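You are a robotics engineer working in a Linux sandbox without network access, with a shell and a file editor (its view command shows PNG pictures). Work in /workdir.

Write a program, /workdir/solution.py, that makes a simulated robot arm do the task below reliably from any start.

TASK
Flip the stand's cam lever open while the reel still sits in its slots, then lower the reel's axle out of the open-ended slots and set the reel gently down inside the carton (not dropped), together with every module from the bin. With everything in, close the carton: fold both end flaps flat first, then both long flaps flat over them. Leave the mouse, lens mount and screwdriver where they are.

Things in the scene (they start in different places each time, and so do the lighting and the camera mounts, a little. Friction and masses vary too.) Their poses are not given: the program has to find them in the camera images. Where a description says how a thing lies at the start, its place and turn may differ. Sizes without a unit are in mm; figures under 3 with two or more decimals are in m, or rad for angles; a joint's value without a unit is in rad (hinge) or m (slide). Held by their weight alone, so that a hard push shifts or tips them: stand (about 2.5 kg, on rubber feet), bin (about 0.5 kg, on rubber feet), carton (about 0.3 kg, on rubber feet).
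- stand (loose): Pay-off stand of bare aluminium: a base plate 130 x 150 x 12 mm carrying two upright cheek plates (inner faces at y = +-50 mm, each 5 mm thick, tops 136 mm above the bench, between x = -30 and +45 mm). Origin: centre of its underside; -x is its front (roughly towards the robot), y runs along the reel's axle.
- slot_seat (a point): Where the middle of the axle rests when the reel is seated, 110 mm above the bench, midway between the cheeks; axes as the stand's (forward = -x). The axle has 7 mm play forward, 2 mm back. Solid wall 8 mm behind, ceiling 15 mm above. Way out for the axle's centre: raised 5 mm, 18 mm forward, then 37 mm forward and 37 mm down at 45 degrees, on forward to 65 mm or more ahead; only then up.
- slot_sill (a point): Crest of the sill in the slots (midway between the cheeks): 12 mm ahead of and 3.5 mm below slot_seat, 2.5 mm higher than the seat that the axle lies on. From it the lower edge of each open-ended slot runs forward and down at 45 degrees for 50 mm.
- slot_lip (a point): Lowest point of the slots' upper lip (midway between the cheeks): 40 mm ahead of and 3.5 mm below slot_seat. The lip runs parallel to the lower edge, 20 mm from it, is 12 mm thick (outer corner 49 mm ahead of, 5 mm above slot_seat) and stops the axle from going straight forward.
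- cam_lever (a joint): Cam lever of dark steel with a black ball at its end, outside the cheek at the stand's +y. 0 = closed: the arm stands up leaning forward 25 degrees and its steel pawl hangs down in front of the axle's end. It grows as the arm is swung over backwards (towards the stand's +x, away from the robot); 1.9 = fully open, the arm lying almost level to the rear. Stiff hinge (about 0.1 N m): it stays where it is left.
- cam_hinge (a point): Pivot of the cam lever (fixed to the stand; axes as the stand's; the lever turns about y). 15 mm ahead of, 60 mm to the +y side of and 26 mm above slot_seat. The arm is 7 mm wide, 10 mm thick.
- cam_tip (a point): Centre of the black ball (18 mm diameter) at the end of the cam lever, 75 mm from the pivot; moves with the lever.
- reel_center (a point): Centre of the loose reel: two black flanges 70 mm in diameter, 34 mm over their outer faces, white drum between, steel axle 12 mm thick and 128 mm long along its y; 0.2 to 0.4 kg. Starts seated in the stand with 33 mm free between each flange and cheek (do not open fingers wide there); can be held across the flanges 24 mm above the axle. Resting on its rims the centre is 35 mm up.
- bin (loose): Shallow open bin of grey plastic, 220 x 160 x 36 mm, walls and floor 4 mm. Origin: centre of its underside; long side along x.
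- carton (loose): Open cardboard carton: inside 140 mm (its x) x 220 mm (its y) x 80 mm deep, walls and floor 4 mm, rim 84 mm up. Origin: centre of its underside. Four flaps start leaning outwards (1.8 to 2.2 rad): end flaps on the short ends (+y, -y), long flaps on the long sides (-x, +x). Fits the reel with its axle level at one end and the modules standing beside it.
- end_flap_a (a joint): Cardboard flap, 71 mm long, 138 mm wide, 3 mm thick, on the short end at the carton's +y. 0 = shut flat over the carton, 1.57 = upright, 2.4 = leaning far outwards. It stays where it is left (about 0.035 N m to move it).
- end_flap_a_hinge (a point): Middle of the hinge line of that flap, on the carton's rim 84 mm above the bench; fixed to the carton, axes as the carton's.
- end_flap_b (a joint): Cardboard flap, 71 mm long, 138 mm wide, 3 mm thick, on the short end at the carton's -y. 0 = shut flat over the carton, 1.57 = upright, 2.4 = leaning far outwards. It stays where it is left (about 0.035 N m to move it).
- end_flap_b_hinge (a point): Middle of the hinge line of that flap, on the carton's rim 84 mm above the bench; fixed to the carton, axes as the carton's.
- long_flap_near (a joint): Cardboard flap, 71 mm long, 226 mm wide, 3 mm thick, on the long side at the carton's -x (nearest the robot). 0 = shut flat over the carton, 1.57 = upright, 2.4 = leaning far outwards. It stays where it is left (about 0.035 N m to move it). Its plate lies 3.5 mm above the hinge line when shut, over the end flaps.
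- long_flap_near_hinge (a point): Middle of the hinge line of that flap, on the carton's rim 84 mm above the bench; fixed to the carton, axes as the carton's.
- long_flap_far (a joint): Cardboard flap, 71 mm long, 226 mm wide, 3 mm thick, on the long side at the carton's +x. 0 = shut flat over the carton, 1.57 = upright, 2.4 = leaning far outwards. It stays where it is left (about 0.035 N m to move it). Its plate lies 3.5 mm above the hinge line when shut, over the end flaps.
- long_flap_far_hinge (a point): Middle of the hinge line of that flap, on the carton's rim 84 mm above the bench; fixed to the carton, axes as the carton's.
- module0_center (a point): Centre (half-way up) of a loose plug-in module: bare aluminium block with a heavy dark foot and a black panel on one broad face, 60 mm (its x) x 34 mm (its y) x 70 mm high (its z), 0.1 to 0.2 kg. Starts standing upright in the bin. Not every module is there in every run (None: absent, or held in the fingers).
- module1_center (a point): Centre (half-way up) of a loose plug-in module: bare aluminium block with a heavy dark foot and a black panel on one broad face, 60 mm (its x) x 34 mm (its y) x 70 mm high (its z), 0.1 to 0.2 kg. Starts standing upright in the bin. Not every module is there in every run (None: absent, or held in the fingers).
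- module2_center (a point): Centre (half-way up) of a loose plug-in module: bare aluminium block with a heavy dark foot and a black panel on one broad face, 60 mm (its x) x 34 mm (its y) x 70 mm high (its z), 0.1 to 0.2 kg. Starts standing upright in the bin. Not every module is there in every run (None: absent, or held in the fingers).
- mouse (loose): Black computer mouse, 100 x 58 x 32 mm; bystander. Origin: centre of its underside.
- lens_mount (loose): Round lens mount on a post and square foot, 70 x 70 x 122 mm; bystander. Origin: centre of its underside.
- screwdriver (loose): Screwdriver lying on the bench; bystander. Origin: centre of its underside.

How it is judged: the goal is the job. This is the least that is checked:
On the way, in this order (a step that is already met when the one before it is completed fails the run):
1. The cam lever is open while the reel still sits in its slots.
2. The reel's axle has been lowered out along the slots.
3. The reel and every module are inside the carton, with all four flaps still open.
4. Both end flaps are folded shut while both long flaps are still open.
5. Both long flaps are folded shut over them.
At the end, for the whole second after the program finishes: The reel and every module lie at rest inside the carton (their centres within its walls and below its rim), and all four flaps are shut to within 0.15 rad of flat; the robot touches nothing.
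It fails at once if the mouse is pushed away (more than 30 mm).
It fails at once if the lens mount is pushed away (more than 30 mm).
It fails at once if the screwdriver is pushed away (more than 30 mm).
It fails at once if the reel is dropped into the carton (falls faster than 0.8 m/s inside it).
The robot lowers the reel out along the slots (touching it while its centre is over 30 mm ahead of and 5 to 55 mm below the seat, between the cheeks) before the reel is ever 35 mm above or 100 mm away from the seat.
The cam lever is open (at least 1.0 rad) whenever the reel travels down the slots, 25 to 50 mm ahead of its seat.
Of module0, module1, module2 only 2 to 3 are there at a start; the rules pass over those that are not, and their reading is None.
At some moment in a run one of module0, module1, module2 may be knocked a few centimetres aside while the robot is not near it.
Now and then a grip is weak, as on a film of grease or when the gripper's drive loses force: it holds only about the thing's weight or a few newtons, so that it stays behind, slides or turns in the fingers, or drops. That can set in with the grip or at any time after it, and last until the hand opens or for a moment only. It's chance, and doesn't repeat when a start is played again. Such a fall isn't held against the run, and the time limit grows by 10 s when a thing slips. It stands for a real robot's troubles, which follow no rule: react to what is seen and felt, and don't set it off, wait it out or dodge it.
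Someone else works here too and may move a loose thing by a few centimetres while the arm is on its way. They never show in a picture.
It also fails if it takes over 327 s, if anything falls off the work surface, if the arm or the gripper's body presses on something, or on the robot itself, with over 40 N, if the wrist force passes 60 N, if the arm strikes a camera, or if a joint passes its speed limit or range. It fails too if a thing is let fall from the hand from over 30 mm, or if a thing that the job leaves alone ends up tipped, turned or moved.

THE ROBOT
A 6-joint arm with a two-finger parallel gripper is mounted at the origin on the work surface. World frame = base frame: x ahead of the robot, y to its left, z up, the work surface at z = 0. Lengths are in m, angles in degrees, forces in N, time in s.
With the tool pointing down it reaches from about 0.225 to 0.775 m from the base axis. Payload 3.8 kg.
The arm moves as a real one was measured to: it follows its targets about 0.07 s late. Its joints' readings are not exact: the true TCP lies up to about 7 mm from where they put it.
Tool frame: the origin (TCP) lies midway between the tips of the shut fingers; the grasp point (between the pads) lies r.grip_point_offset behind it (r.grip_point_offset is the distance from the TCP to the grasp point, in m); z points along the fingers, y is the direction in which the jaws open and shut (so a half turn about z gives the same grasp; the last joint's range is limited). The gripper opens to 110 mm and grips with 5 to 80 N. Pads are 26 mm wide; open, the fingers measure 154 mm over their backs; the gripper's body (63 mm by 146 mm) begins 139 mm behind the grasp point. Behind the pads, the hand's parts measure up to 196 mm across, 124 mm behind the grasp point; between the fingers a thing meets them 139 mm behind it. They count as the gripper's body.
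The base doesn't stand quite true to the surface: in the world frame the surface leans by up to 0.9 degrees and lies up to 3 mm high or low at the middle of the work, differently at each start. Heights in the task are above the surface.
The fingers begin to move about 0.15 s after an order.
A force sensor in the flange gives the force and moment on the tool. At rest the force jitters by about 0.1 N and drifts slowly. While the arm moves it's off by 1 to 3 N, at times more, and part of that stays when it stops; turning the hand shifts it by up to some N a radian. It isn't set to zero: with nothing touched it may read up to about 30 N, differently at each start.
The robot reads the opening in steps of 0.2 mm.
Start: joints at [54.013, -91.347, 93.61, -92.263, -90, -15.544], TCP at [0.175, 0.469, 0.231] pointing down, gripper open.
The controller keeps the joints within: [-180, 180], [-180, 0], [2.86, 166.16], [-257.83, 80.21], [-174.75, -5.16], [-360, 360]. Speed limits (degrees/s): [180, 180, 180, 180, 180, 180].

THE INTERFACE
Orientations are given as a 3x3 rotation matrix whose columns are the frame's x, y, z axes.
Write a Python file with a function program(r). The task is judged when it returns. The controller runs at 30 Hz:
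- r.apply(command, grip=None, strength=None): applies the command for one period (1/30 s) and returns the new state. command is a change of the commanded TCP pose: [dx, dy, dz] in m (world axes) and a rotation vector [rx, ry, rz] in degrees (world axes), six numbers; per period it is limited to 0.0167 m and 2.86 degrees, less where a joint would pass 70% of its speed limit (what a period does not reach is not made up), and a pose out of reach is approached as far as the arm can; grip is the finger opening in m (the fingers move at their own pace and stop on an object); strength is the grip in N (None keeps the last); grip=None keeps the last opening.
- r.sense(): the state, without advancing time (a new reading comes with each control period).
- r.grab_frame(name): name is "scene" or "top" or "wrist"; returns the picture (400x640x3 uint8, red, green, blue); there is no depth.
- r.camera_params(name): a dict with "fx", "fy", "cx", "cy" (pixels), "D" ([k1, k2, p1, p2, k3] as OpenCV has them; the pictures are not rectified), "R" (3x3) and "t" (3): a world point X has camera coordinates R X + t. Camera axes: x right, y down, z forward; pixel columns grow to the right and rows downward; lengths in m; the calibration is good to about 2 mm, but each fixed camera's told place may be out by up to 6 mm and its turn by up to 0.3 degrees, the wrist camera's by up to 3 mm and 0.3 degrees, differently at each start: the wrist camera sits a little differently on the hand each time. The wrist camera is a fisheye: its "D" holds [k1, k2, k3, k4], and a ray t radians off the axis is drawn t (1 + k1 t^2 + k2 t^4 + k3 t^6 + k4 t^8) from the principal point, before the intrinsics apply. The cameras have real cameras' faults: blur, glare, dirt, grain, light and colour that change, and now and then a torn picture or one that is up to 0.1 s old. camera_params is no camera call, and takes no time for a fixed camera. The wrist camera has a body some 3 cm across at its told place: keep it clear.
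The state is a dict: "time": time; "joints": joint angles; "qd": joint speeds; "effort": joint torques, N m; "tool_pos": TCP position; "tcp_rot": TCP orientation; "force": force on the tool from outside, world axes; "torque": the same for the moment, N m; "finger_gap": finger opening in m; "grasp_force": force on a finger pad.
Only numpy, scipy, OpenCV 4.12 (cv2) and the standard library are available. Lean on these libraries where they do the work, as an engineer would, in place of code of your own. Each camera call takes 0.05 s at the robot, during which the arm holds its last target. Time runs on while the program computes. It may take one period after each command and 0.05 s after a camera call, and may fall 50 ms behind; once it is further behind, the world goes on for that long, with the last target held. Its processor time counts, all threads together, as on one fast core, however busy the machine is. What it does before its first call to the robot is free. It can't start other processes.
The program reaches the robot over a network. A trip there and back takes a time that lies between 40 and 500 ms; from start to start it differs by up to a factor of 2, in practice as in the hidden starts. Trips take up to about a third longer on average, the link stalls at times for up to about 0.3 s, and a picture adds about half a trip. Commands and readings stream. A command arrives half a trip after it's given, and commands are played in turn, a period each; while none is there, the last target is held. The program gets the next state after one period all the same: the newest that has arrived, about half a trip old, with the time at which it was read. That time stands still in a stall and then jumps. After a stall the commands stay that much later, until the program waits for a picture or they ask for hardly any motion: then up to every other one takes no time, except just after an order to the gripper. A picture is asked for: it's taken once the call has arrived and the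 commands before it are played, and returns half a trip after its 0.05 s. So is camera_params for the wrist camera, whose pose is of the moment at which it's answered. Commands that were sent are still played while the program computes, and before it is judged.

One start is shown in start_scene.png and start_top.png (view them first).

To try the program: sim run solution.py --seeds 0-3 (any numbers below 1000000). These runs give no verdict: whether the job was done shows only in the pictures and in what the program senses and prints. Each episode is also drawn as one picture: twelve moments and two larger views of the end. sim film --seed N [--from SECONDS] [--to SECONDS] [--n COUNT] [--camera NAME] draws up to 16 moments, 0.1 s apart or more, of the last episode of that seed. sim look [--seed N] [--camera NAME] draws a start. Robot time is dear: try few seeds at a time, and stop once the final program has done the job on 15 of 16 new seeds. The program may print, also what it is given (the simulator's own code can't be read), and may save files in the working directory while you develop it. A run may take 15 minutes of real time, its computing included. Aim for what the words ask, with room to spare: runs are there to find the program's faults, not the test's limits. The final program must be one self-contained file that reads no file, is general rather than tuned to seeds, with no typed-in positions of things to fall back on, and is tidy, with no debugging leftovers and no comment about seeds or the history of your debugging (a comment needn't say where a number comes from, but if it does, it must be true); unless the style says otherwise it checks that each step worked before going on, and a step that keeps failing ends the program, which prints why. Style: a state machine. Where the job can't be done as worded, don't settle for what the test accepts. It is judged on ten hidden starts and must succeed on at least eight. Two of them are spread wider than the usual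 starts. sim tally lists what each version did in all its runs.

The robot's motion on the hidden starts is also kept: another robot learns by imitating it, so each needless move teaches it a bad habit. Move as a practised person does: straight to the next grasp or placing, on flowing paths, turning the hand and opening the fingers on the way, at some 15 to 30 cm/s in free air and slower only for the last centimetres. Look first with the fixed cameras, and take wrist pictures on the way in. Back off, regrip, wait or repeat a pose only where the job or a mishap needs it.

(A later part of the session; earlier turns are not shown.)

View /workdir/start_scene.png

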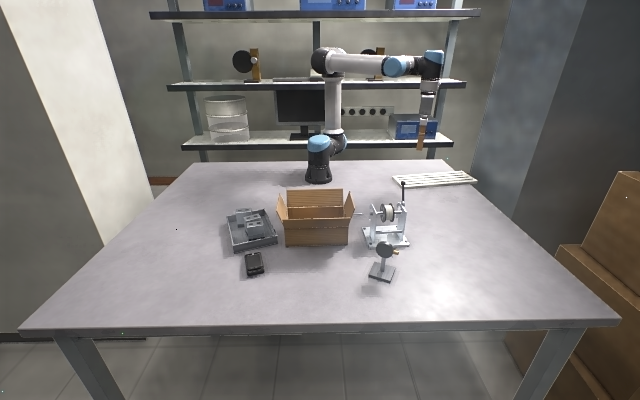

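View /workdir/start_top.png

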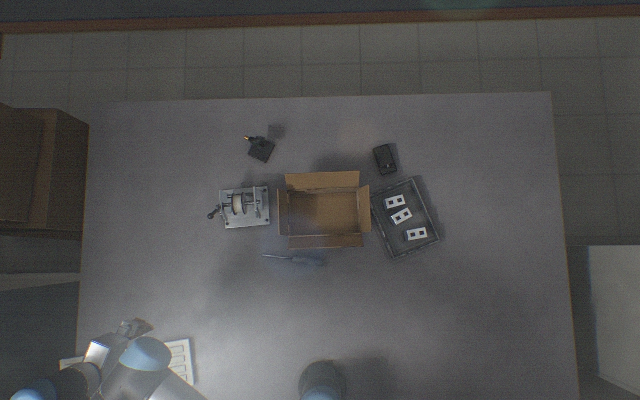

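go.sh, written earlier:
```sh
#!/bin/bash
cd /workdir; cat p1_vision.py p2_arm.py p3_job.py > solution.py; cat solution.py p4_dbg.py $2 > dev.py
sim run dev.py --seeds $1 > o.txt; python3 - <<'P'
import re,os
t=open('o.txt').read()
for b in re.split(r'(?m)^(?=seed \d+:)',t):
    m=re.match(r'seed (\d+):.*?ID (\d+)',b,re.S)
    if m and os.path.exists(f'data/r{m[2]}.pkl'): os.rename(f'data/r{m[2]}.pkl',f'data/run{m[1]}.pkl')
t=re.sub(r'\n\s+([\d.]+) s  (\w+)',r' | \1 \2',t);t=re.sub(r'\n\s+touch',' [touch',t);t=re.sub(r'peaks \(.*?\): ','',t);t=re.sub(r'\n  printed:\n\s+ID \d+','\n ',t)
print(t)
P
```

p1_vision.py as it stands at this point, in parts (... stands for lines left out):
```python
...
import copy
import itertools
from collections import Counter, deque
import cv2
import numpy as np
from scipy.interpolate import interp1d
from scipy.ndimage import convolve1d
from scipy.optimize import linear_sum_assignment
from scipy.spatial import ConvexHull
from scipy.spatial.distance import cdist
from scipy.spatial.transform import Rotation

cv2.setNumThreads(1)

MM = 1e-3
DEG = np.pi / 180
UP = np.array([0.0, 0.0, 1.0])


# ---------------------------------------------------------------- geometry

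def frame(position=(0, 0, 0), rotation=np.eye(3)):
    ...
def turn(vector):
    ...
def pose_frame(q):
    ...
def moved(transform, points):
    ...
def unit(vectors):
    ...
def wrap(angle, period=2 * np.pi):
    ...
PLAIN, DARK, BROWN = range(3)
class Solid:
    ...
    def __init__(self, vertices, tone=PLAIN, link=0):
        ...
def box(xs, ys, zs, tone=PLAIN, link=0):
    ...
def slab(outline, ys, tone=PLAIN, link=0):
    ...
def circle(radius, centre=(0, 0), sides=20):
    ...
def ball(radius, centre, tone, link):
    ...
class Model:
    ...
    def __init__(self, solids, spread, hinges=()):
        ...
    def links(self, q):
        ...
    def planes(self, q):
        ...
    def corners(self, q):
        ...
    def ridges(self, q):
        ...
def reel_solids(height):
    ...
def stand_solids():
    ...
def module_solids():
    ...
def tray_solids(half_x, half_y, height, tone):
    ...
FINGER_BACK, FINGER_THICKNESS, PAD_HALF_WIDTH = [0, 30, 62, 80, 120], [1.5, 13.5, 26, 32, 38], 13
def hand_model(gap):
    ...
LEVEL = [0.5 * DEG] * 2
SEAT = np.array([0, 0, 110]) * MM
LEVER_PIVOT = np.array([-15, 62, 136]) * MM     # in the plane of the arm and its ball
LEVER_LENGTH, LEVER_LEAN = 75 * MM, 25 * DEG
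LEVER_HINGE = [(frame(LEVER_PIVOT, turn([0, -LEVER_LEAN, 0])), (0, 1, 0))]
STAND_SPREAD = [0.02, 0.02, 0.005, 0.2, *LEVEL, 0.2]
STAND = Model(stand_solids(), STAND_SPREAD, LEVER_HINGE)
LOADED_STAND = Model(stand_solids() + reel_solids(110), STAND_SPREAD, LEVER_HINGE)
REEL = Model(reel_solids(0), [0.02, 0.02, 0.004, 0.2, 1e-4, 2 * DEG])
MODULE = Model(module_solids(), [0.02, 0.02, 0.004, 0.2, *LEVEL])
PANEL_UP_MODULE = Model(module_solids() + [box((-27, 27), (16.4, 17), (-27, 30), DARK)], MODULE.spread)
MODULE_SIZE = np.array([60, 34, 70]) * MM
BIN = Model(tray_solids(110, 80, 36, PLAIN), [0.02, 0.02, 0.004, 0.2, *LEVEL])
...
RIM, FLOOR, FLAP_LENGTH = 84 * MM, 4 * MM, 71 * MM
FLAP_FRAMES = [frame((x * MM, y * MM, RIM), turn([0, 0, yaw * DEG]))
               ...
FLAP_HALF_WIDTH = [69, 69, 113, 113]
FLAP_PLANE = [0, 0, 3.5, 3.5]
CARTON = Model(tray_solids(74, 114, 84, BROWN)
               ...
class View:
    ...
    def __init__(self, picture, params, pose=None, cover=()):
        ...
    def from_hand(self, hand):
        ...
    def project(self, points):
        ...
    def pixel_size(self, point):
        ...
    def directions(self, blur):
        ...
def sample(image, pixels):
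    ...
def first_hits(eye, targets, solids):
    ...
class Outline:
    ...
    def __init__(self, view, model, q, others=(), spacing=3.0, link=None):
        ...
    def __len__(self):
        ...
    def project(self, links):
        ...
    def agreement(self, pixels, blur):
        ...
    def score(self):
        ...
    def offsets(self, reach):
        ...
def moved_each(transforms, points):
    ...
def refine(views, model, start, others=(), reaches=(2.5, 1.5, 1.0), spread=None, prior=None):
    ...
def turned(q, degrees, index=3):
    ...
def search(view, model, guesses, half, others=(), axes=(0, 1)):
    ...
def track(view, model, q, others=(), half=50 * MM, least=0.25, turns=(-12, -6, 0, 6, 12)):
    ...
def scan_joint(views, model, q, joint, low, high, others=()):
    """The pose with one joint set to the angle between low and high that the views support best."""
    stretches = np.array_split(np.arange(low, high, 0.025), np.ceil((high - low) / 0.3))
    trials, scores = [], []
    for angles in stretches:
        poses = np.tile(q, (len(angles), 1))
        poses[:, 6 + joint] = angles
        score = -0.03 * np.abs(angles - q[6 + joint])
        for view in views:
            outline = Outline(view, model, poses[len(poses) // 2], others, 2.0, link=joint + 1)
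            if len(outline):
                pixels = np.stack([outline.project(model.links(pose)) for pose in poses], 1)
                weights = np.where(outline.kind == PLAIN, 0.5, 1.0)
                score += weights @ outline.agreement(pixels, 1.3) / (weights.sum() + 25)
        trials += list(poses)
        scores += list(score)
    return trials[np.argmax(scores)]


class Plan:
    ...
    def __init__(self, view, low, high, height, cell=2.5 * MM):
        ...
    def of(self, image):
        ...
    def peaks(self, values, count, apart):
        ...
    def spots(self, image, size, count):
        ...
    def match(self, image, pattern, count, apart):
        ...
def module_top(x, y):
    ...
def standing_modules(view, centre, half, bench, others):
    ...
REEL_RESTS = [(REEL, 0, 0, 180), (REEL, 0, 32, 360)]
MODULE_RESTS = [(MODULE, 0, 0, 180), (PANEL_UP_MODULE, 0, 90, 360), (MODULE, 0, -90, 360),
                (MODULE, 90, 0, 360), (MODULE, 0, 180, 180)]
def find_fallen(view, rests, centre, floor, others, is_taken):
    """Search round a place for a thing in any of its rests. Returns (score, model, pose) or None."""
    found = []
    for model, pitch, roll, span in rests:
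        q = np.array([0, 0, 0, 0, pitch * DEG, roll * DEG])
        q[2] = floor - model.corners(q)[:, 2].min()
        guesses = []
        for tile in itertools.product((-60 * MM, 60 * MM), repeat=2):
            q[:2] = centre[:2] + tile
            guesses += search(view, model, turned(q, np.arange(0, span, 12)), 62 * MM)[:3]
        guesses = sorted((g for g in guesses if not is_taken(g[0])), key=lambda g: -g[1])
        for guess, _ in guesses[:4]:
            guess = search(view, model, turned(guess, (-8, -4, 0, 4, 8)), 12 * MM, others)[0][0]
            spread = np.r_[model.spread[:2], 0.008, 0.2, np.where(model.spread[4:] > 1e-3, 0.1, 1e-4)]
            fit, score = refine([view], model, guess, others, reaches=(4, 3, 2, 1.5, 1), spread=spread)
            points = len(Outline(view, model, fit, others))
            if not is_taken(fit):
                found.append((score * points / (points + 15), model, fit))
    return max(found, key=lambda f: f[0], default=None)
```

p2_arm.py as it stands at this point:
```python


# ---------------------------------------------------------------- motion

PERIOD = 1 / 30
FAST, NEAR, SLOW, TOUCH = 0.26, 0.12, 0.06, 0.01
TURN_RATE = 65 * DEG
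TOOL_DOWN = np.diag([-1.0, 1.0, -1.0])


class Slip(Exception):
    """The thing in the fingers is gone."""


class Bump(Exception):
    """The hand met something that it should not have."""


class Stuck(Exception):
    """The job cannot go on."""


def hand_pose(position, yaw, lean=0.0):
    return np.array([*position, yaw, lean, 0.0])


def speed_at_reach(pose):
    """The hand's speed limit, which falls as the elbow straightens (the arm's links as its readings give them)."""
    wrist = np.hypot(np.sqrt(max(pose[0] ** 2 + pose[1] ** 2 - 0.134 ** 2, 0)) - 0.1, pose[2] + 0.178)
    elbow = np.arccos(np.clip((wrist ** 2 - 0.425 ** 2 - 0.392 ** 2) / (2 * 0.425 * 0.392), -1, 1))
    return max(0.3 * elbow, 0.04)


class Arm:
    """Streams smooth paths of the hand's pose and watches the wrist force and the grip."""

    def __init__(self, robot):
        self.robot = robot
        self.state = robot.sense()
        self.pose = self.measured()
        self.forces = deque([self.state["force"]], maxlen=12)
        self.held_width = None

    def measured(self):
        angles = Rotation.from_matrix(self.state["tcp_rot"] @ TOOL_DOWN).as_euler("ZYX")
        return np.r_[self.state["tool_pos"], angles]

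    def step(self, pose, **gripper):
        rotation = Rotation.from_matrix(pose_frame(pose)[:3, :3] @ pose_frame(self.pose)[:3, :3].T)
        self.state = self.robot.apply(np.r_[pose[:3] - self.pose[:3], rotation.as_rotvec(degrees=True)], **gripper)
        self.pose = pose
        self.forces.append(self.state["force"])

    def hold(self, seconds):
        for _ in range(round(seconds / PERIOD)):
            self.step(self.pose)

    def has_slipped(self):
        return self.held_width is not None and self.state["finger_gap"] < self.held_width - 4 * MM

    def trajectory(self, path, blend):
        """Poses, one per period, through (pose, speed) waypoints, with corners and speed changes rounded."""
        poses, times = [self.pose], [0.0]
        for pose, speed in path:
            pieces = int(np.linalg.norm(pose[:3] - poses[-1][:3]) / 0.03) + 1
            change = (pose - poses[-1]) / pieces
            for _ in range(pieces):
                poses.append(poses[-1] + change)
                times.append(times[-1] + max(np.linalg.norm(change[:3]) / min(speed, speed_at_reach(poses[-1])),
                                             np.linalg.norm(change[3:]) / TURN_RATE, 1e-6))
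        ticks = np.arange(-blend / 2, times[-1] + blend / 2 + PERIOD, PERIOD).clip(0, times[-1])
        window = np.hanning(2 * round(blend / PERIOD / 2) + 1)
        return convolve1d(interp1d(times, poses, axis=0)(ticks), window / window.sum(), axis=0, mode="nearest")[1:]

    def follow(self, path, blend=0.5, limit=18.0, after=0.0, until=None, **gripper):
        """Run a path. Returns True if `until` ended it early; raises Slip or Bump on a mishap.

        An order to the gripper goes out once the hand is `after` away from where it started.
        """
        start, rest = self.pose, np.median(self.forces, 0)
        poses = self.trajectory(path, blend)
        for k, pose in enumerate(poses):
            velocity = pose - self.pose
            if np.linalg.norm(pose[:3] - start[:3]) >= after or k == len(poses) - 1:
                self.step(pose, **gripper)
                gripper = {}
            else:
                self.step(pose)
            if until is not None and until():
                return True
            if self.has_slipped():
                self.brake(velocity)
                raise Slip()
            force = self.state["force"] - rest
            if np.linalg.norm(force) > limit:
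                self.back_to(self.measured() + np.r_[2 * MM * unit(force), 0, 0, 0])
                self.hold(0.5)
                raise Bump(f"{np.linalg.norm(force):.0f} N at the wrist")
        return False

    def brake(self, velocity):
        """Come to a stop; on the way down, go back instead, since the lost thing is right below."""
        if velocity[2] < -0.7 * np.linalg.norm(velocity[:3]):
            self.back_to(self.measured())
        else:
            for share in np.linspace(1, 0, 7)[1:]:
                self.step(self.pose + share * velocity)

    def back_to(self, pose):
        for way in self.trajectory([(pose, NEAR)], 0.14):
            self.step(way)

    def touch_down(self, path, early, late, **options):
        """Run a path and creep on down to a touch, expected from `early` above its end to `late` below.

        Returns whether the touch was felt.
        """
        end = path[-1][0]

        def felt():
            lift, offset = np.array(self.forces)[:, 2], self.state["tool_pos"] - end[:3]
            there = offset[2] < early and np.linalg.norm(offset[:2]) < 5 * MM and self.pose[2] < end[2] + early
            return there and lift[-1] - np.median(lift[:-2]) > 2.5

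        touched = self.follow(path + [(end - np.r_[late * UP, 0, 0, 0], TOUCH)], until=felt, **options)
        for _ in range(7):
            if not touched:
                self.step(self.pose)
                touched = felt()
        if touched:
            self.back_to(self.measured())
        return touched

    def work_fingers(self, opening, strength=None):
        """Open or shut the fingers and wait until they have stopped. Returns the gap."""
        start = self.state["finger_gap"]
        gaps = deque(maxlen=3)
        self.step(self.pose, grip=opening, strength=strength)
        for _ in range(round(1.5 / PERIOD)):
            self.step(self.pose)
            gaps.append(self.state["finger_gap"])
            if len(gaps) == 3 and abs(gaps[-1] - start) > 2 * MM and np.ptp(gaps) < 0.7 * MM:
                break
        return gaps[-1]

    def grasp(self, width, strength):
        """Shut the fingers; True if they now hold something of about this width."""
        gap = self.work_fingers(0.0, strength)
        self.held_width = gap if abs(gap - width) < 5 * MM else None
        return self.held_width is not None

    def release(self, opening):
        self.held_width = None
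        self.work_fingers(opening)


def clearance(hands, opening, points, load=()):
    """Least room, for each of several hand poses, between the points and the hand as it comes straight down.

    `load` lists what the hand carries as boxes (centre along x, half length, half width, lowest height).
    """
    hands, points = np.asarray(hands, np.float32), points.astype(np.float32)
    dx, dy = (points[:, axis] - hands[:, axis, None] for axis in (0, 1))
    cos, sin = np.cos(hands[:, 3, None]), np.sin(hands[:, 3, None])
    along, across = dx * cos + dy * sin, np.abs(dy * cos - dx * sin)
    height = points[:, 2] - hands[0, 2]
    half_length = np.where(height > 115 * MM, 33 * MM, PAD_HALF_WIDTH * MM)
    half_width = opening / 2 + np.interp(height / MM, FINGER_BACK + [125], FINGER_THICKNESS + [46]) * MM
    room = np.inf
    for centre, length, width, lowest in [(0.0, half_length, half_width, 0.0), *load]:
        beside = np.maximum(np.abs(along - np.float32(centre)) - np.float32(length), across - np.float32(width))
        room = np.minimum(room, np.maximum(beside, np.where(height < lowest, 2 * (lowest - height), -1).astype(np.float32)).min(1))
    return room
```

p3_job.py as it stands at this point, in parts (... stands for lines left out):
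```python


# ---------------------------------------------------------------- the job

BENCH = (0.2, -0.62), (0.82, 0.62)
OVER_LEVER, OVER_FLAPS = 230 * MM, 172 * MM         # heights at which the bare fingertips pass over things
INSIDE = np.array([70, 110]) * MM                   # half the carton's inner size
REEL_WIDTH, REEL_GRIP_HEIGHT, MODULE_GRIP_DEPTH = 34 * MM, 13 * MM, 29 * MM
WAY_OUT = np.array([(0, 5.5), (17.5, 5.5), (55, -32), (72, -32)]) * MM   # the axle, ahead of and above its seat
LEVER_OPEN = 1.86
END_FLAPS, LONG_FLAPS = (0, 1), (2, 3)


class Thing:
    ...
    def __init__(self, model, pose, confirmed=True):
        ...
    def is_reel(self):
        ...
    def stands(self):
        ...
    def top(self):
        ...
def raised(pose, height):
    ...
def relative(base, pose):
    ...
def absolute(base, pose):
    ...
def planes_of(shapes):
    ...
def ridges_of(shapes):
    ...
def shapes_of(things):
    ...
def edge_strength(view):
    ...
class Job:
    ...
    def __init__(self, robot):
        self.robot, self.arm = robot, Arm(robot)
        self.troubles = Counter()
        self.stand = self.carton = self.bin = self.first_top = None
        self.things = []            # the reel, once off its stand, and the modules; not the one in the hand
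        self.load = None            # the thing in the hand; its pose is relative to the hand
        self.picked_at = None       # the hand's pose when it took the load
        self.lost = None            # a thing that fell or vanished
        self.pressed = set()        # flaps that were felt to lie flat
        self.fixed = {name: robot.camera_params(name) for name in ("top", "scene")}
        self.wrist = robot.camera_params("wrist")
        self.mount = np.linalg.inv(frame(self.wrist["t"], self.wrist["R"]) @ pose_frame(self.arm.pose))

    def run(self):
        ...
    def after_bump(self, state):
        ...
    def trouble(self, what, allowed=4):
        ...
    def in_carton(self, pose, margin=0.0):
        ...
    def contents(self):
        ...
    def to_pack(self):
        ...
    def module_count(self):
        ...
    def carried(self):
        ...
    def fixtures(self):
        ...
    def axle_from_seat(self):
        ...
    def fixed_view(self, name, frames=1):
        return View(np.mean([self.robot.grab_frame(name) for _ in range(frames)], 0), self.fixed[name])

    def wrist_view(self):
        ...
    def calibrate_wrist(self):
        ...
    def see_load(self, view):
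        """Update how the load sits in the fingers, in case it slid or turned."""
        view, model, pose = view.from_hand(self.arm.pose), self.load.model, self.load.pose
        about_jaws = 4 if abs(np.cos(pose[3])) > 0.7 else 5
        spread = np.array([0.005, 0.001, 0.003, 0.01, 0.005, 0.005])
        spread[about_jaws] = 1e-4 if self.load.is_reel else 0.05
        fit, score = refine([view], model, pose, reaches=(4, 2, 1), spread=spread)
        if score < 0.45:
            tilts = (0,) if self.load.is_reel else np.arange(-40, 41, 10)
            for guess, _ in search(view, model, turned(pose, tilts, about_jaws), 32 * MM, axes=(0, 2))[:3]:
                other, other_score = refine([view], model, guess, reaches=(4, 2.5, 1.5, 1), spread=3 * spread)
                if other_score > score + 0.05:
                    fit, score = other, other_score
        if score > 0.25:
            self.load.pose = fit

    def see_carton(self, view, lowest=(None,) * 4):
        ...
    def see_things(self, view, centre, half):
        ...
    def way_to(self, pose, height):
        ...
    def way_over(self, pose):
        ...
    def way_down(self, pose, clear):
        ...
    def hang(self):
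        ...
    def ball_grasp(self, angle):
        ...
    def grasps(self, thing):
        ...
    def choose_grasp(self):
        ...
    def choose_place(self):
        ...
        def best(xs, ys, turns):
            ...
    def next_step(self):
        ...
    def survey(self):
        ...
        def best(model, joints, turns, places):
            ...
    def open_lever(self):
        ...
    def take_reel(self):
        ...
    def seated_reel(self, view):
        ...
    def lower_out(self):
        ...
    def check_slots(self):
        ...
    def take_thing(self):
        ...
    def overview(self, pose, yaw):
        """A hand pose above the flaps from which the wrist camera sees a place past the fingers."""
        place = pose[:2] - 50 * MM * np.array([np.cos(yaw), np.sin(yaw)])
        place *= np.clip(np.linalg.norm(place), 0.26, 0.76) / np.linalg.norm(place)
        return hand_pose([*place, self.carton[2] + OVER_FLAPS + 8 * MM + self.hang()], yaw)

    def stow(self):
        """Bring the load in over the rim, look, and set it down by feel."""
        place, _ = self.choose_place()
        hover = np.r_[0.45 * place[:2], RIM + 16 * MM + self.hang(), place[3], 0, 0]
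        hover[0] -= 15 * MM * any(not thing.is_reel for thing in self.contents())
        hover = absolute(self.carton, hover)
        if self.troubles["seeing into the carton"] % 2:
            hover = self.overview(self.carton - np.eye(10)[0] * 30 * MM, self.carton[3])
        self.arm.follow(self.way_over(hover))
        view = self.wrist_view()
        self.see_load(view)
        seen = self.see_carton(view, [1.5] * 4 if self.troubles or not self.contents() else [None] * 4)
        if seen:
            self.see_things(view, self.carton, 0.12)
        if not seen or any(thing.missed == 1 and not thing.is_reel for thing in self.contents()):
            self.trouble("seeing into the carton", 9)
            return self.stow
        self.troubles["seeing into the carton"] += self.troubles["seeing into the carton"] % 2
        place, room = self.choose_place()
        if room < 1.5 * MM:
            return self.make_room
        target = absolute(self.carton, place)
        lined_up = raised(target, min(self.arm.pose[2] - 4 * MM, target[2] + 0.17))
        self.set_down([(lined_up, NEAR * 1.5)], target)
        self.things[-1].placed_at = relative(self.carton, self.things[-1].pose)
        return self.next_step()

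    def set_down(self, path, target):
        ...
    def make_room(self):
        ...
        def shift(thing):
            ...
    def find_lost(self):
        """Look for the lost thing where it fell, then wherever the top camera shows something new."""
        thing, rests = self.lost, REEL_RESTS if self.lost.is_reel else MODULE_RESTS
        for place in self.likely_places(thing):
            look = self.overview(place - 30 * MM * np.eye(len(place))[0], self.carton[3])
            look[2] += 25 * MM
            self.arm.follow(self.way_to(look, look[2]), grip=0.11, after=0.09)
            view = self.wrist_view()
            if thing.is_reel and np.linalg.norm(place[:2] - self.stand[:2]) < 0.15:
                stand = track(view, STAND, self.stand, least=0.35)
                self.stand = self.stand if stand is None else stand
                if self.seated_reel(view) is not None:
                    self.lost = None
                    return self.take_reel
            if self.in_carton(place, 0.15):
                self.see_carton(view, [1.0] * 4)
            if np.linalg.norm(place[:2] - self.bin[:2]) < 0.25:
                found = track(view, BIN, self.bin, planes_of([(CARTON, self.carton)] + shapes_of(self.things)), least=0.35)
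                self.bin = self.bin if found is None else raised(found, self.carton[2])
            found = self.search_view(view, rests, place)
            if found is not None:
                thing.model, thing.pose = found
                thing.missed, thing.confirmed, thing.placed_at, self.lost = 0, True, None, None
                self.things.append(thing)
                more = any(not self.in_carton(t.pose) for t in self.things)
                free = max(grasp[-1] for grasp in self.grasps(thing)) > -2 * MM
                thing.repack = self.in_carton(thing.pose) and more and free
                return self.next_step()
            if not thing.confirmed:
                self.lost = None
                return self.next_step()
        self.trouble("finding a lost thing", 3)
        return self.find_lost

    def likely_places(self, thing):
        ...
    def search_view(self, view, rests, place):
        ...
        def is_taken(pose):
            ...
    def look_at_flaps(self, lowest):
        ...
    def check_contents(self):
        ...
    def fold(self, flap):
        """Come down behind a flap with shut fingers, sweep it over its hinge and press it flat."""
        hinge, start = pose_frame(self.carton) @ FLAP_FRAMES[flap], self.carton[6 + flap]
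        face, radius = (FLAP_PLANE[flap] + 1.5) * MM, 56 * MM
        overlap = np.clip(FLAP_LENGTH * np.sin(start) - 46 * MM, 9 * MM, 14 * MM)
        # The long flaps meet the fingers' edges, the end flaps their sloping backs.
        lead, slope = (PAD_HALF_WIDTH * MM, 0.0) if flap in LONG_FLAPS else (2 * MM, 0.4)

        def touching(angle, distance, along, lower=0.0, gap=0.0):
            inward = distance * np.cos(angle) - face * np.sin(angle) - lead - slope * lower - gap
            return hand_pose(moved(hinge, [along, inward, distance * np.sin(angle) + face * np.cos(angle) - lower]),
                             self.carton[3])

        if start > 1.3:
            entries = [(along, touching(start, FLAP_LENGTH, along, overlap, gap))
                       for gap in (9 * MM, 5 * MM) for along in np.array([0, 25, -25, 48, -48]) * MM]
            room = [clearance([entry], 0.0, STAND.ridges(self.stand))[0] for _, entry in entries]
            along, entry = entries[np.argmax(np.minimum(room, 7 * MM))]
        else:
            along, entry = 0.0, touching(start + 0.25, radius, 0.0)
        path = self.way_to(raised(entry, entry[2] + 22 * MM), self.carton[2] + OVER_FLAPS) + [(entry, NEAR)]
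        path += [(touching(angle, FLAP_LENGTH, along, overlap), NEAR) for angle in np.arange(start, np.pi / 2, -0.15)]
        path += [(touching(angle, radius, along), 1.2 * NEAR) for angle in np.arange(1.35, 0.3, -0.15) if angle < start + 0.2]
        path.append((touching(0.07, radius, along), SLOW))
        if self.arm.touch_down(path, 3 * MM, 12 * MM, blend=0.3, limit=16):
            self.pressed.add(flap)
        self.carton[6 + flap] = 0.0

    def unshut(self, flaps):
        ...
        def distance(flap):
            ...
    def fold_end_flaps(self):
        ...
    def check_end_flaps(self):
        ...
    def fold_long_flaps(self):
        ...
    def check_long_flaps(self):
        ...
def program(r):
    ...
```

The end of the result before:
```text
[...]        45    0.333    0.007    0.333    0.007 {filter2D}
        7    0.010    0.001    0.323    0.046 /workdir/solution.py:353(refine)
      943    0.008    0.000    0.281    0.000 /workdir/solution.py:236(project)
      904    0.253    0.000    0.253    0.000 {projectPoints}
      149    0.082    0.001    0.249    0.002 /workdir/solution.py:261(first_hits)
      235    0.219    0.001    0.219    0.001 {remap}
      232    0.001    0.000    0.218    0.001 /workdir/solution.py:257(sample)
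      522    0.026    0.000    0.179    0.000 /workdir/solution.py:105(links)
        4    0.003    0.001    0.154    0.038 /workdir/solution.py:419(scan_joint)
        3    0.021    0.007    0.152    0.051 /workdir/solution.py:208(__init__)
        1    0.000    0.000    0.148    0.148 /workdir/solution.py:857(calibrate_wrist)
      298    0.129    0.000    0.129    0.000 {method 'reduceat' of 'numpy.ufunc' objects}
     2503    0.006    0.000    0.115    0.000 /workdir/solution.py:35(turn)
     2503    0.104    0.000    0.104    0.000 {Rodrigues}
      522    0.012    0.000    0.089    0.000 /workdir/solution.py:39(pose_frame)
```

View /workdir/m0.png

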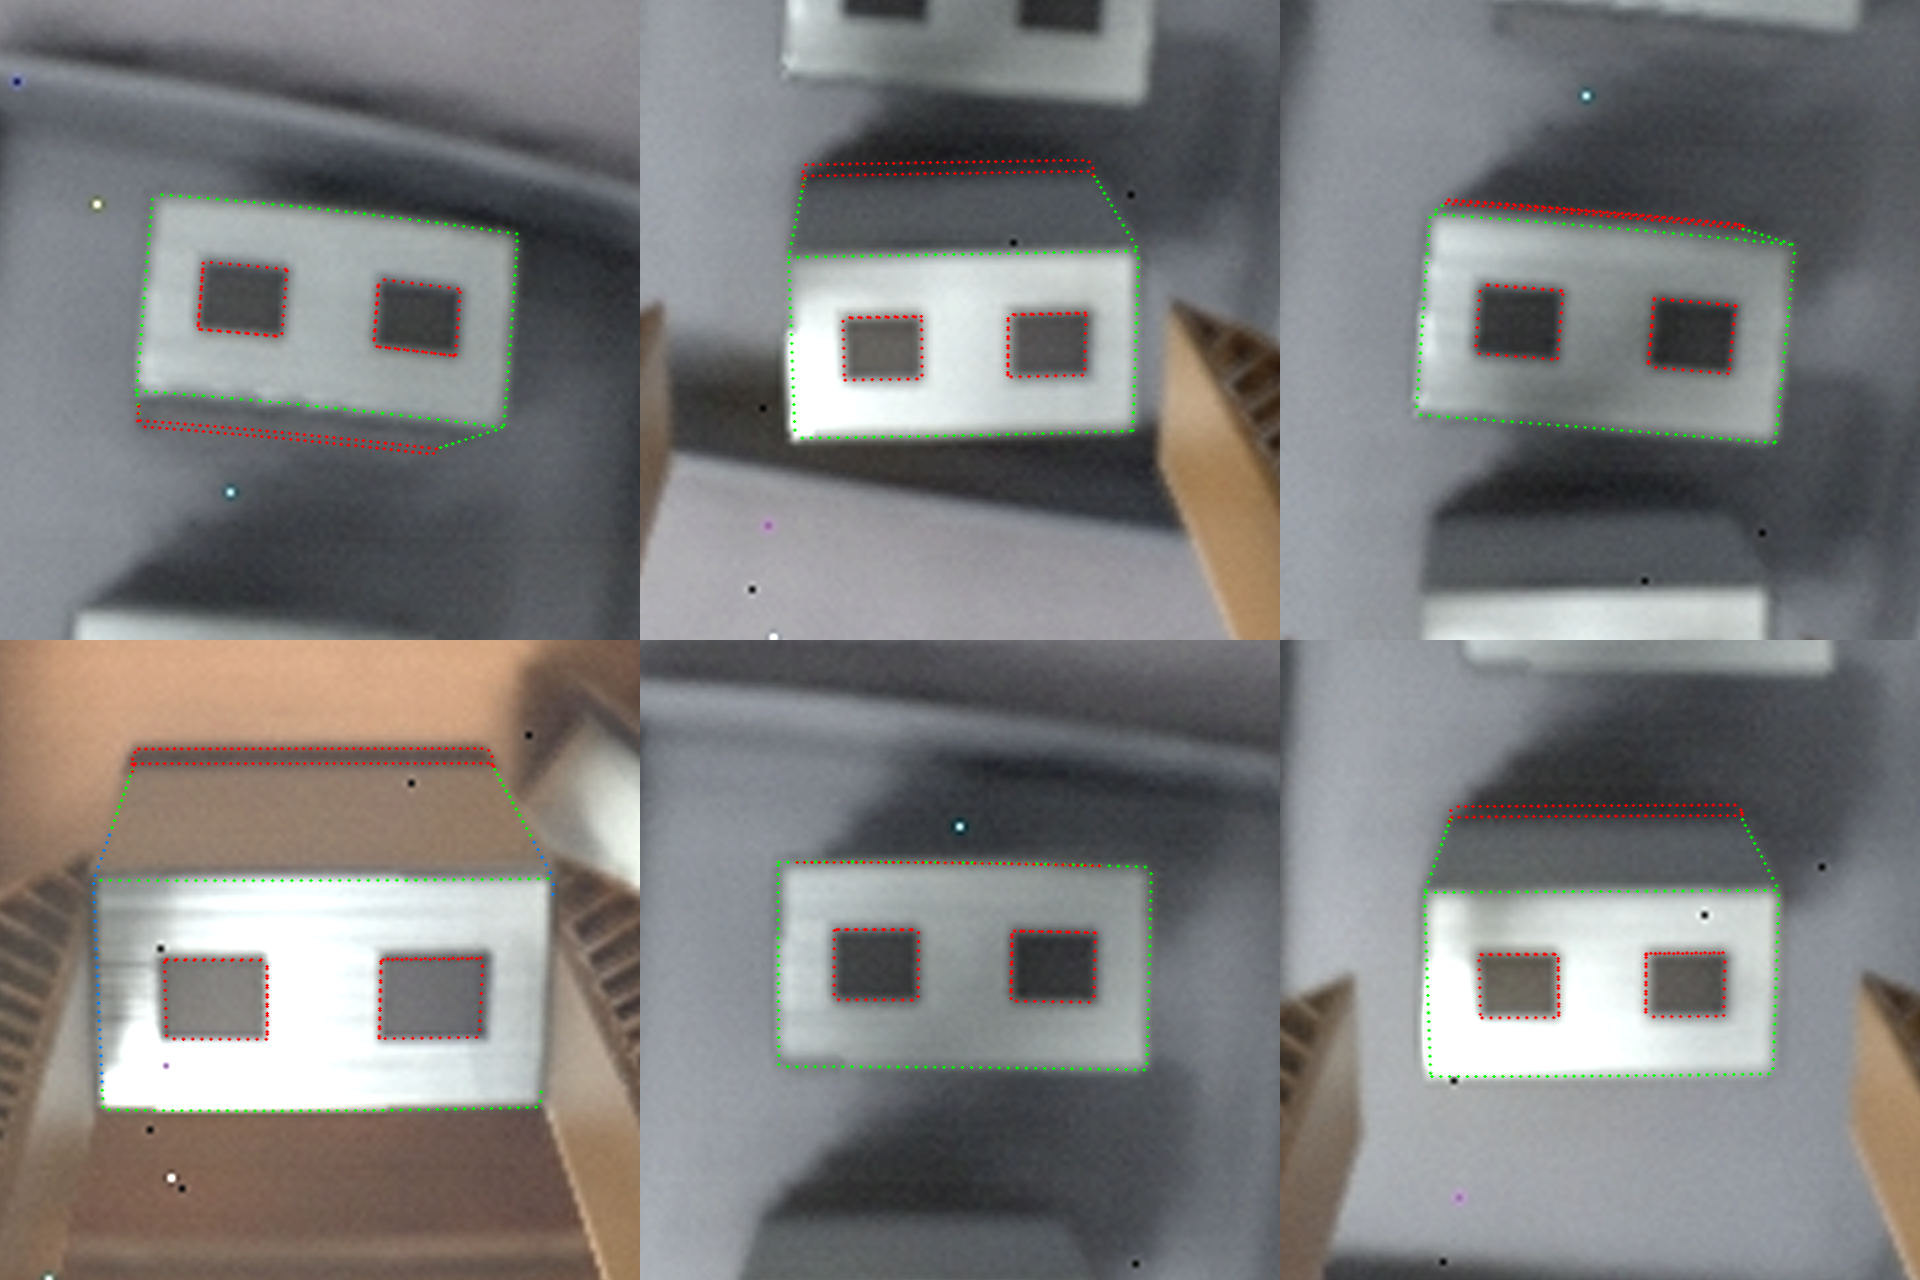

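```bash
cd /workdir; cat > ed.py <<'E'
class F:
    def __init__(s,f): s.f=f; s.t=open(f).read()
    def __enter__(s): return s
    def __exit__(s,*a):
        if a[0] is None: open(s.f,'w').write(s.t)
    def __call__(s,a,b):
        assert a in s.t,a
        s.t=s.t.replace(a,b)
    def between(s,a,b,new):
        i=s.t.index(a);j=s.t.index(b,i);s.t=s.t[:i]+new+s.t[j:]
E
python3 - <<'E'
from ed import F
with F('p1_vision.py') as r:
    r("score = -0.03 * np.abs(angles - q[6 + joint])","score = -0.2 * np.minimum(np.abs(angles - q[6 + joint]), 0.4)")
    r("cv2.setNumThreads(1)\n","cv2.setNumThreads(1)\nnp.ones(30_000_000, np.uint8)       # freeing one large block lets the allocator reuse memory for pictures\n")
with F('p2_arm.py') as r:
    r("start, rest = self.pose, np.median(self.forces, 0)","start, rest = self.pose, None")
    r('''            force = self.state["force"] - rest
            if np.linalg.norm(force) > limit:''','''            if k == LAG_PERIODS:
                rest = np.median(list(self.forces)[-3:], 0)
            force = 0 if rest is None else self.state["force"] - rest
            if np.linalg.norm(force) > limit:''')
    r("PERIOD = 1 / 30\n","PERIOD = 1 / 30\nLAG_PERIODS = 7         # about how long a command takes to show in the readings\n")
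    r("                self.hold(0.5)\n","                self.hold(0.3)\n")
    r("return there and lift[-1] - np.median(lift[:-2]) > 2.5","return there and lift[-1] - np.median(lift[:-2]) > (2.5 if offset[2] < MM else 5.0)")
    r("for _ in range(7):","for _ in range(LAG_PERIODS):")
with F('p3_job.py') as r:
    r("13 * MM, 29 * MM","13 * MM, 25 * MM")
    r("np.array([0.005, 0.001, 0.003, 0.01, 0.005, 0.005])","np.array([0.01, 0.001, 0.01, 0.01, 0.005, 0.005])")
    r("reaches=(4, 2, 1), spread=spread)\n        if score < 0.45:","reaches=(4, 2.5, 1.5, 1), spread=spread)\n        if score < (0.42 if self.load.is_reel else 0.6):")
    r("spread=3 * spread","spread=spread")
    r("return View(np.mean([self.robot.grab_frame(name) for _ in range(frames)], 0), self.fixed[name])","picture = sum(self.robot.grab_frame(name).astype(np.float32) for _ in range(frames)) / frames\n        return View(picture, self.fixed[name])")
    r('''        if self.troubles["seeing into the carton"] % 2:
            hover = self.overview(self.carton - np.eye(10)[0] * 30 * MM, self.carton[3])
''','''        if self.view_blocked:
            hover = self.overview(self.carton, self.carton[3])
''')
    r('''        seen = self.see_carton(view, [1.5] * 4 if self.troubles or not self.contents() else [None] * 4)
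''','''        seen = self.see_carton(view, [1.5] * 4 if self.troubles else [None] * 4)
''')
    r('''        if not seen or any(thing.missed == 1 and not thing.is_reel for thing in self.contents()):
            self.trouble("seeing into the carton", 9)
            return self.stow
        self.troubles["seeing into the carton"] += self.troubles["seeing into the carton"] % 2
''','''        self.view_blocked = not seen or any(thing.missed == 1 and not thing.is_reel for thing in self.contents())
        if self.view_blocked:
            self.trouble("seeing into the carton", 6)
            return self.stow
''')
    r("        self.pressed = set() ","        self.view_blocked = False   # the last look into the carton did not show all that it should\n        self.pressed = set() ")
    r("place = pose[:2] - 50 * MM","place = pose[:2] - 70 * MM")
    r("self.overview(place - 30 * MM * np.eye(len(place))[0], self.carton[3])","self.overview(place, self.carton[3])")
    r("self.arm.touch_down(path, 3 * MM, 12 * MM, blend=0.3, limit=16)","self.arm.touch_down(path, 4 * MM, 12 * MM, blend=0.3, limit=16)")
    r("touching(0.07, radius, along)","touching(0.09, radius, along)")
E
cat > p5_drop.py <<'E'
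_rng = None
_ap = _R.apply
_st = dict(n=0, t=0, done=False, left=0)
def _apply(s, c, **k):
    global _rng
    J = _JOB[0] if _JOB else None
    if _rng is None:
        _rng = np.random.default_rng(int(abs(s.r.camera_params('top')['t'][0]) * 1e9) + _SALT)
        _st['which'] = _rng.choice(_WHICH); _st['when'] = _rng.integers(*_WHEN) + (55 if _st['which'] == 1 and _rng.random() < .6 else 0)
    if J and J.load is not None:
        if _st['t'] == 0: _st['n'] += 1
        _st['t'] += 1
        if not _st['done'] and _st['n'] == _st['which'] and _st['t'] >= _st['when']:
            _st['done'] = True; _st['left'] = 7; k = dict(k, grip=J.arm.held_width + .008)
            print(f"            touch DROP#{_st['n']} {J.arm.state['time']:.1f} at {(J.arm.pose[:3]*1e3).round()}")
    else: _st['t'] = 0
    if _st['left']:
        _st['left'] -= 1
        if not _st['left']: k = dict(k, grip=0.0)
    return _ap(s, c, **k)
_R.apply = _apply
_ff = find_fallen
def find_fallen(*a):
    f = _ff(*a); print('            touch fallen', f and (round(f[0], 2), (f[2][:3]*1e3).round(), np.degrees(f[2][3:]).round())); return f
_SALT, _WHICH, _WHEN = 0, [1, 2, 3], (8, 85)
E
./go.sh 4-11 p5_drop.py
```

```text
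seed 4: ran (79.26 s, 6.03 s of it while the program computed)
  {'wrist_N': 16.42, 'joint_speed': 0.33}
  | 0.0 survey | 0.0 open_lever | 7.6 take_reel | 10.4 lower_out | 12.3 stow [ load -2.2 -6.3 0 s0.54 [ True dz -0.6 F 14.8 | 18.0 take_thing | 23.4 stow [ load -1.2 0.1 1 s0.84 [ True dz -6.5 F 13.5 | 31.1 take_thing | 36.2 stow [ DROP#3 38.9 at [566.  61. 222.]
              trouble keeping hold of a thing | 40.2 find_lost | 41.5 take_thing | 45.0 stow [ load -2.1 -3.1 1 s0.80 [ True dz -7.0 F 14.6 | 49.9 take_thing | 54.8 stow [ load -1.1 -2.8 2 s0.69 [ True dz -6.2 F 13.4 | 61.7 check_contents | 63.2 fold_end_flaps [ True dz 0.6 F 12.2 [ True dz 0.4 F 15.7 | 69.0 check_end_flaps | 70.5 fold_long_flaps [ True dz 0.6 F 14.2 [ True dz 0.3 F 7.7 | 75.9 check_long_flaps
    Done: the carton is packed and closed.
seed 5: ran (74.69 s, 5.7 s of it while the program computed)
  {'wrist_N': 11.72, 'joint_speed': 0.38}; upsets: ['module2 knocked at 58.3 s']
  | 0.0 survey | 0.0 open_lever | 8.8 take_reel | 11.6 lower_out | 13.4 stow [ load -1.9 -5.7 0 s0.70 [ True dz -11.0 F 12.4 | 20.0 take_thing | 24.6 stow [ DROP#2 25.0 at [477. 307.  58.]
              trouble keeping hold of a thing | 25.8 find_lost | 26.9 take_thing | 30.0 stow [ load 0.2 2.9 1 s0.73 [ True dz -6.3 F 12.9 | 36.9 take_thing | 41.1 stow [ load 0.6 4.4 1 s0.79 [ True dz -1.8 F 13.3 | 47.1 take_thing | 51.1 stow [ load 0.8 5.3 1 s0.76 [ True dz -2.6 F 14.0 | 57.0 check_contents | 58.5 fold_end_flaps [ True dz -0.0 F 9.6 [ True dz -1.0 F 8.4 | 64.6 check_end_flaps | 66.1 fold_long_flaps [ True dz -1.4 F 6.3 [ True dz -1.9 F 7.5 | 71.4 check_long_flaps
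    Done: the carton is packed and closed.
seed 6: ran (77.46 s, 6.28 s of it while the program computed)
  {'wrist_N': 16.13, 'joint_speed': 0.42}; upsets: ['module0 knocked at 19.1 s']
  | 0.0 survey | 0.0 open_lever | 8.1 take_reel | 10.9 lower_out | 12.8 stow [ load -1.5 -7.0 0 s0.50 [ True dz -9.6 F 17.0 | 19.2 take_thing | 23.9 stow [ WEAK 24.1 9.0/14 [ load -0.5 0.1 2 s0.71 [ DROP#2 26.9 at [633. -75. 143.]
              trouble keeping hold of a thing | 28.6 find_lost | 30.1 take_thing | 33.5 stow [ load -1.6 -0.9 2 s0.75 [ True dz -4.5 F 14.1 | 38.0 take_thing | 42.2 stow [ WEAK 42.4 5.0/14 [ load -1.0 -0.4 2 s0.74 [ True dz -5.8 F 14.2 | 48.6 take_thing | 52.6 stow [ load -0.8 2.2 2 s0.66 [ True dz -4.5 F 15.0 | 58.5 check_contents | 60.2 fold_end_flaps [ True dz -3.8 F 8.9 [ True dz -3.1 F 8.4 | 67.1 check_end_flaps | 68.5 fold_long_flaps [ True dz -4.0 F 10.0 [ True dz -4.0 F 9.1 | 74.4 check_long_flaps
    Done: the carton is packed and closed.
seed 7: ran (19.31 s, 1.02 s of it while the program computed)
  {'wrist_N': 31.75, 'joint_speed': 0.24}
  | 0.0 survey | 0.0 open_lever | 9.1 take_reel | 11.9 lower_out
              trouble keeping hold of a thing | 12.2 find_lost
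              bumped: 38 N at the wrist
              trouble moving freely in find_lost | 13.7 find_lost
              bumped: 22 N at the wrist
              trouble moving freely in find_lost | 14.7 find_lost
              bumped: 29 N at the wrist
              trouble moving freely in find_lost | 15.8 find_lost
              bumped: 20 N at the wrist
              trouble moving freely in find_lost | 16.8 find_lost
              bumped: 29 N at the wrist
              trouble moving freely in find_lost
    Stopped: failed 5 times at moving freely in find_lost.
seed 8: ran (75.6 s, 6.87 s of it while the program computed)
  {'wrist_N': 36.77, 'joint_speed': 0.7}; upsets: ['module2 knocked at 15.1 s']
  | 0.0 survey | 0.0 open_lever | 7.8 take_reel | 10.7 lower_out [ DROP#1 12.3 at [415. 241.  86.] | 12.6 stow
              trouble keeping hold of a thing | 13.1 find_lost [ fallen (0.26, array([382., 113.,  32.]), array([-2., -0., -3.])) [ fallen (0.25, array([364.,  94.,  36.]), array([158.,  -0.,  30.]))
              bumped: 28 N at the wrist
              trouble moving freely in find_lost | 24.6 find_lost [ fallen (0.29, array([521., 238.,  39.]), array([15.,  0., 35.])) [ fallen (0.26, array([365.,  94.,  36.]), array([158.,   0.,  30.]))
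              bumped: 28 N at the wrist
              trouble moving freely in find_lost | 36.9 find_lost [ fallen (0.28, array([481., 327.,  33.]), array([108.,  -0.,  -2.])) [ fallen (0.24, array([364.,  94.,  36.]), array([158.,   0.,  30.]))
              bumped: 28 N at the wrist
              trouble moving freely in find_lost | 49.2 find_lost [ fallen (0.28, array([520., 272.,  37.]), array([181.,   0.,  32.])) [ fallen (0.24, array([362.,  95.,  37.]), array([163.,   0.,  31.]))
              bumped: 28 N at the wrist
              trouble moving freely in find_lost | 61.5 find_lost [ fallen (0.28, array([520., 237.,  39.]), array([12.,  0., 32.])) [ fallen (0.24, array([362.,  95.,  36.]), array([163.,  -0.,  31.]))
              bumped: 24 N at the wrist
              trouble moving freely in find_lost
    Stopped: failed 5 times at moving freely in find_lost.
seed 9: ran (72.98 s, 3.95 s of it while the program computed)
  {'wrist_N': 12.39, 'joint_speed': 0.43}; upsets: ['carton was moved 22 mm at 17.0 s', 'module2 knocked at 37.9 s']
  | 0.0 survey | 0.0 open_lever | 9.4 take_reel | 12.1 lower_out | 14.0 stow [ load -1.9 -2.4 0 s0.56 [ True dz -9.2 F 14.3 | 20.8 take_thing | 25.6 stow [ DROP#2 28.3 at [622.  -4. 180.]
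              trouble keeping hold of a thing | 29.1 find_lost | 30.4 take_thing | 35.0 stow [ load -2.4 -0.2 0 s0.73 [ True dz -8.9 F 13.9 | 41.0 take_thing
              trouble seeing the next thing where it was | 43.9 take_thing | 47.7 stow [ load -1.5 2.2 1 s0.75 [ True dz -2.4 F 12.7 | 54.0 check_contents | 55.5 fold_end_flaps [ True dz -3.8 F 9.1 [ True dz -3.5 F 8.0 | 62.6 check_end_flaps | 64.1 fold_long_flaps [ True dz -4.0 F 10.6 [ True dz -4.2 F 8.5 | 69.9 check_long_flaps
    Done: the carton is packed and closed.
seed 10: ran (64.8 s, 3.73 s of it while the program computed)
  {'wrist_N': 22.52, 'joint_speed': 0.46}; upsets: ['module0 knocked at 15.7 s']
  | 0.0 survey | 0.0 open_lever | 6.9 take_reel | 9.8 lower_out | 11.7 stow [ load -2.0 -7.1 0 s0.60 [ True dz -9.2 F 13.8 | 17.9 take_thing | 22.8 stow [ DROP#2 24.2 at [ 559. -278.  223.]
              trouble keeping hold of a thing | 25.0 find_lost | 26.1 take_thing | 29.6 stow [ load -1.8 -2.0 1 s0.84 [ True dz -5.3 F 14.2 | 35.3 take_thing | 41.3 stow [ load -3.3 0.2 2 s0.82 [ True dz -4.1 F 13.3 | 47.4 check_contents | 49.0 fold_end_flaps [ True dz 0.3 F 19.5 [ True dz 0.3 F 19.4 | 55.1 check_end_flaps | 56.6 fold_long_flaps [ True dz 0.2 F 19.4 [ True dz -0.1 F 14.1 | 61.8 check_long_flaps
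    Done: the carton is packed and closed.
seed 11: stopped at 41.73 s: the force at the wrist passed 60 N (41.73 s, 2.46 s of it while the program computed)
  {'wrist_N': 60.86, 'joint_speed': 0.42}; upsets: ['module2 knocked at 28.2 s']
  | 0.0 survey | 0.0 open_lever | 7.3 take_reel | 10.2 lower_out | 12.1 stow [ DROP#1 13.4 at [458. 151. 227.]
              trouble keeping hold of a thing | 14.2 find_lost [ fallen (0.43, array([525.,  75.,  28.]), array([126.,  -0.,  -1.])) | 15.9 take_thing | 20.7 stow [ load -0.3 0.1 0 s0.83 [ True dz -1.3 F 12.5 | 26.9 take_thing | 31.4 stow [ load -1.2 -0.7 1 s0.69 [ True dz -4.0 F 12.4 | 37.7 take_thing
seed 4 drawn, picture: /workdir/pics/film_62_4.png
seed 5 drawn, picture: /workdir/pics/film_62_5.png
seed 6 drawn, picture: /workdir/pics/film_62_6.png
seed 7 drawn, picture: /workdir/pics/film_62_7.png
seed 8 drawn, picture: /workdir/pics/film_62_8.png
seed 9 drawn, picture: /workdir/pics/film_62_9.png
seed 10 drawn, picture: /workdir/pics/film_62_10.png
seed 11 drawn, picture: /workdir/pics/film_62_11.png
8 run
```

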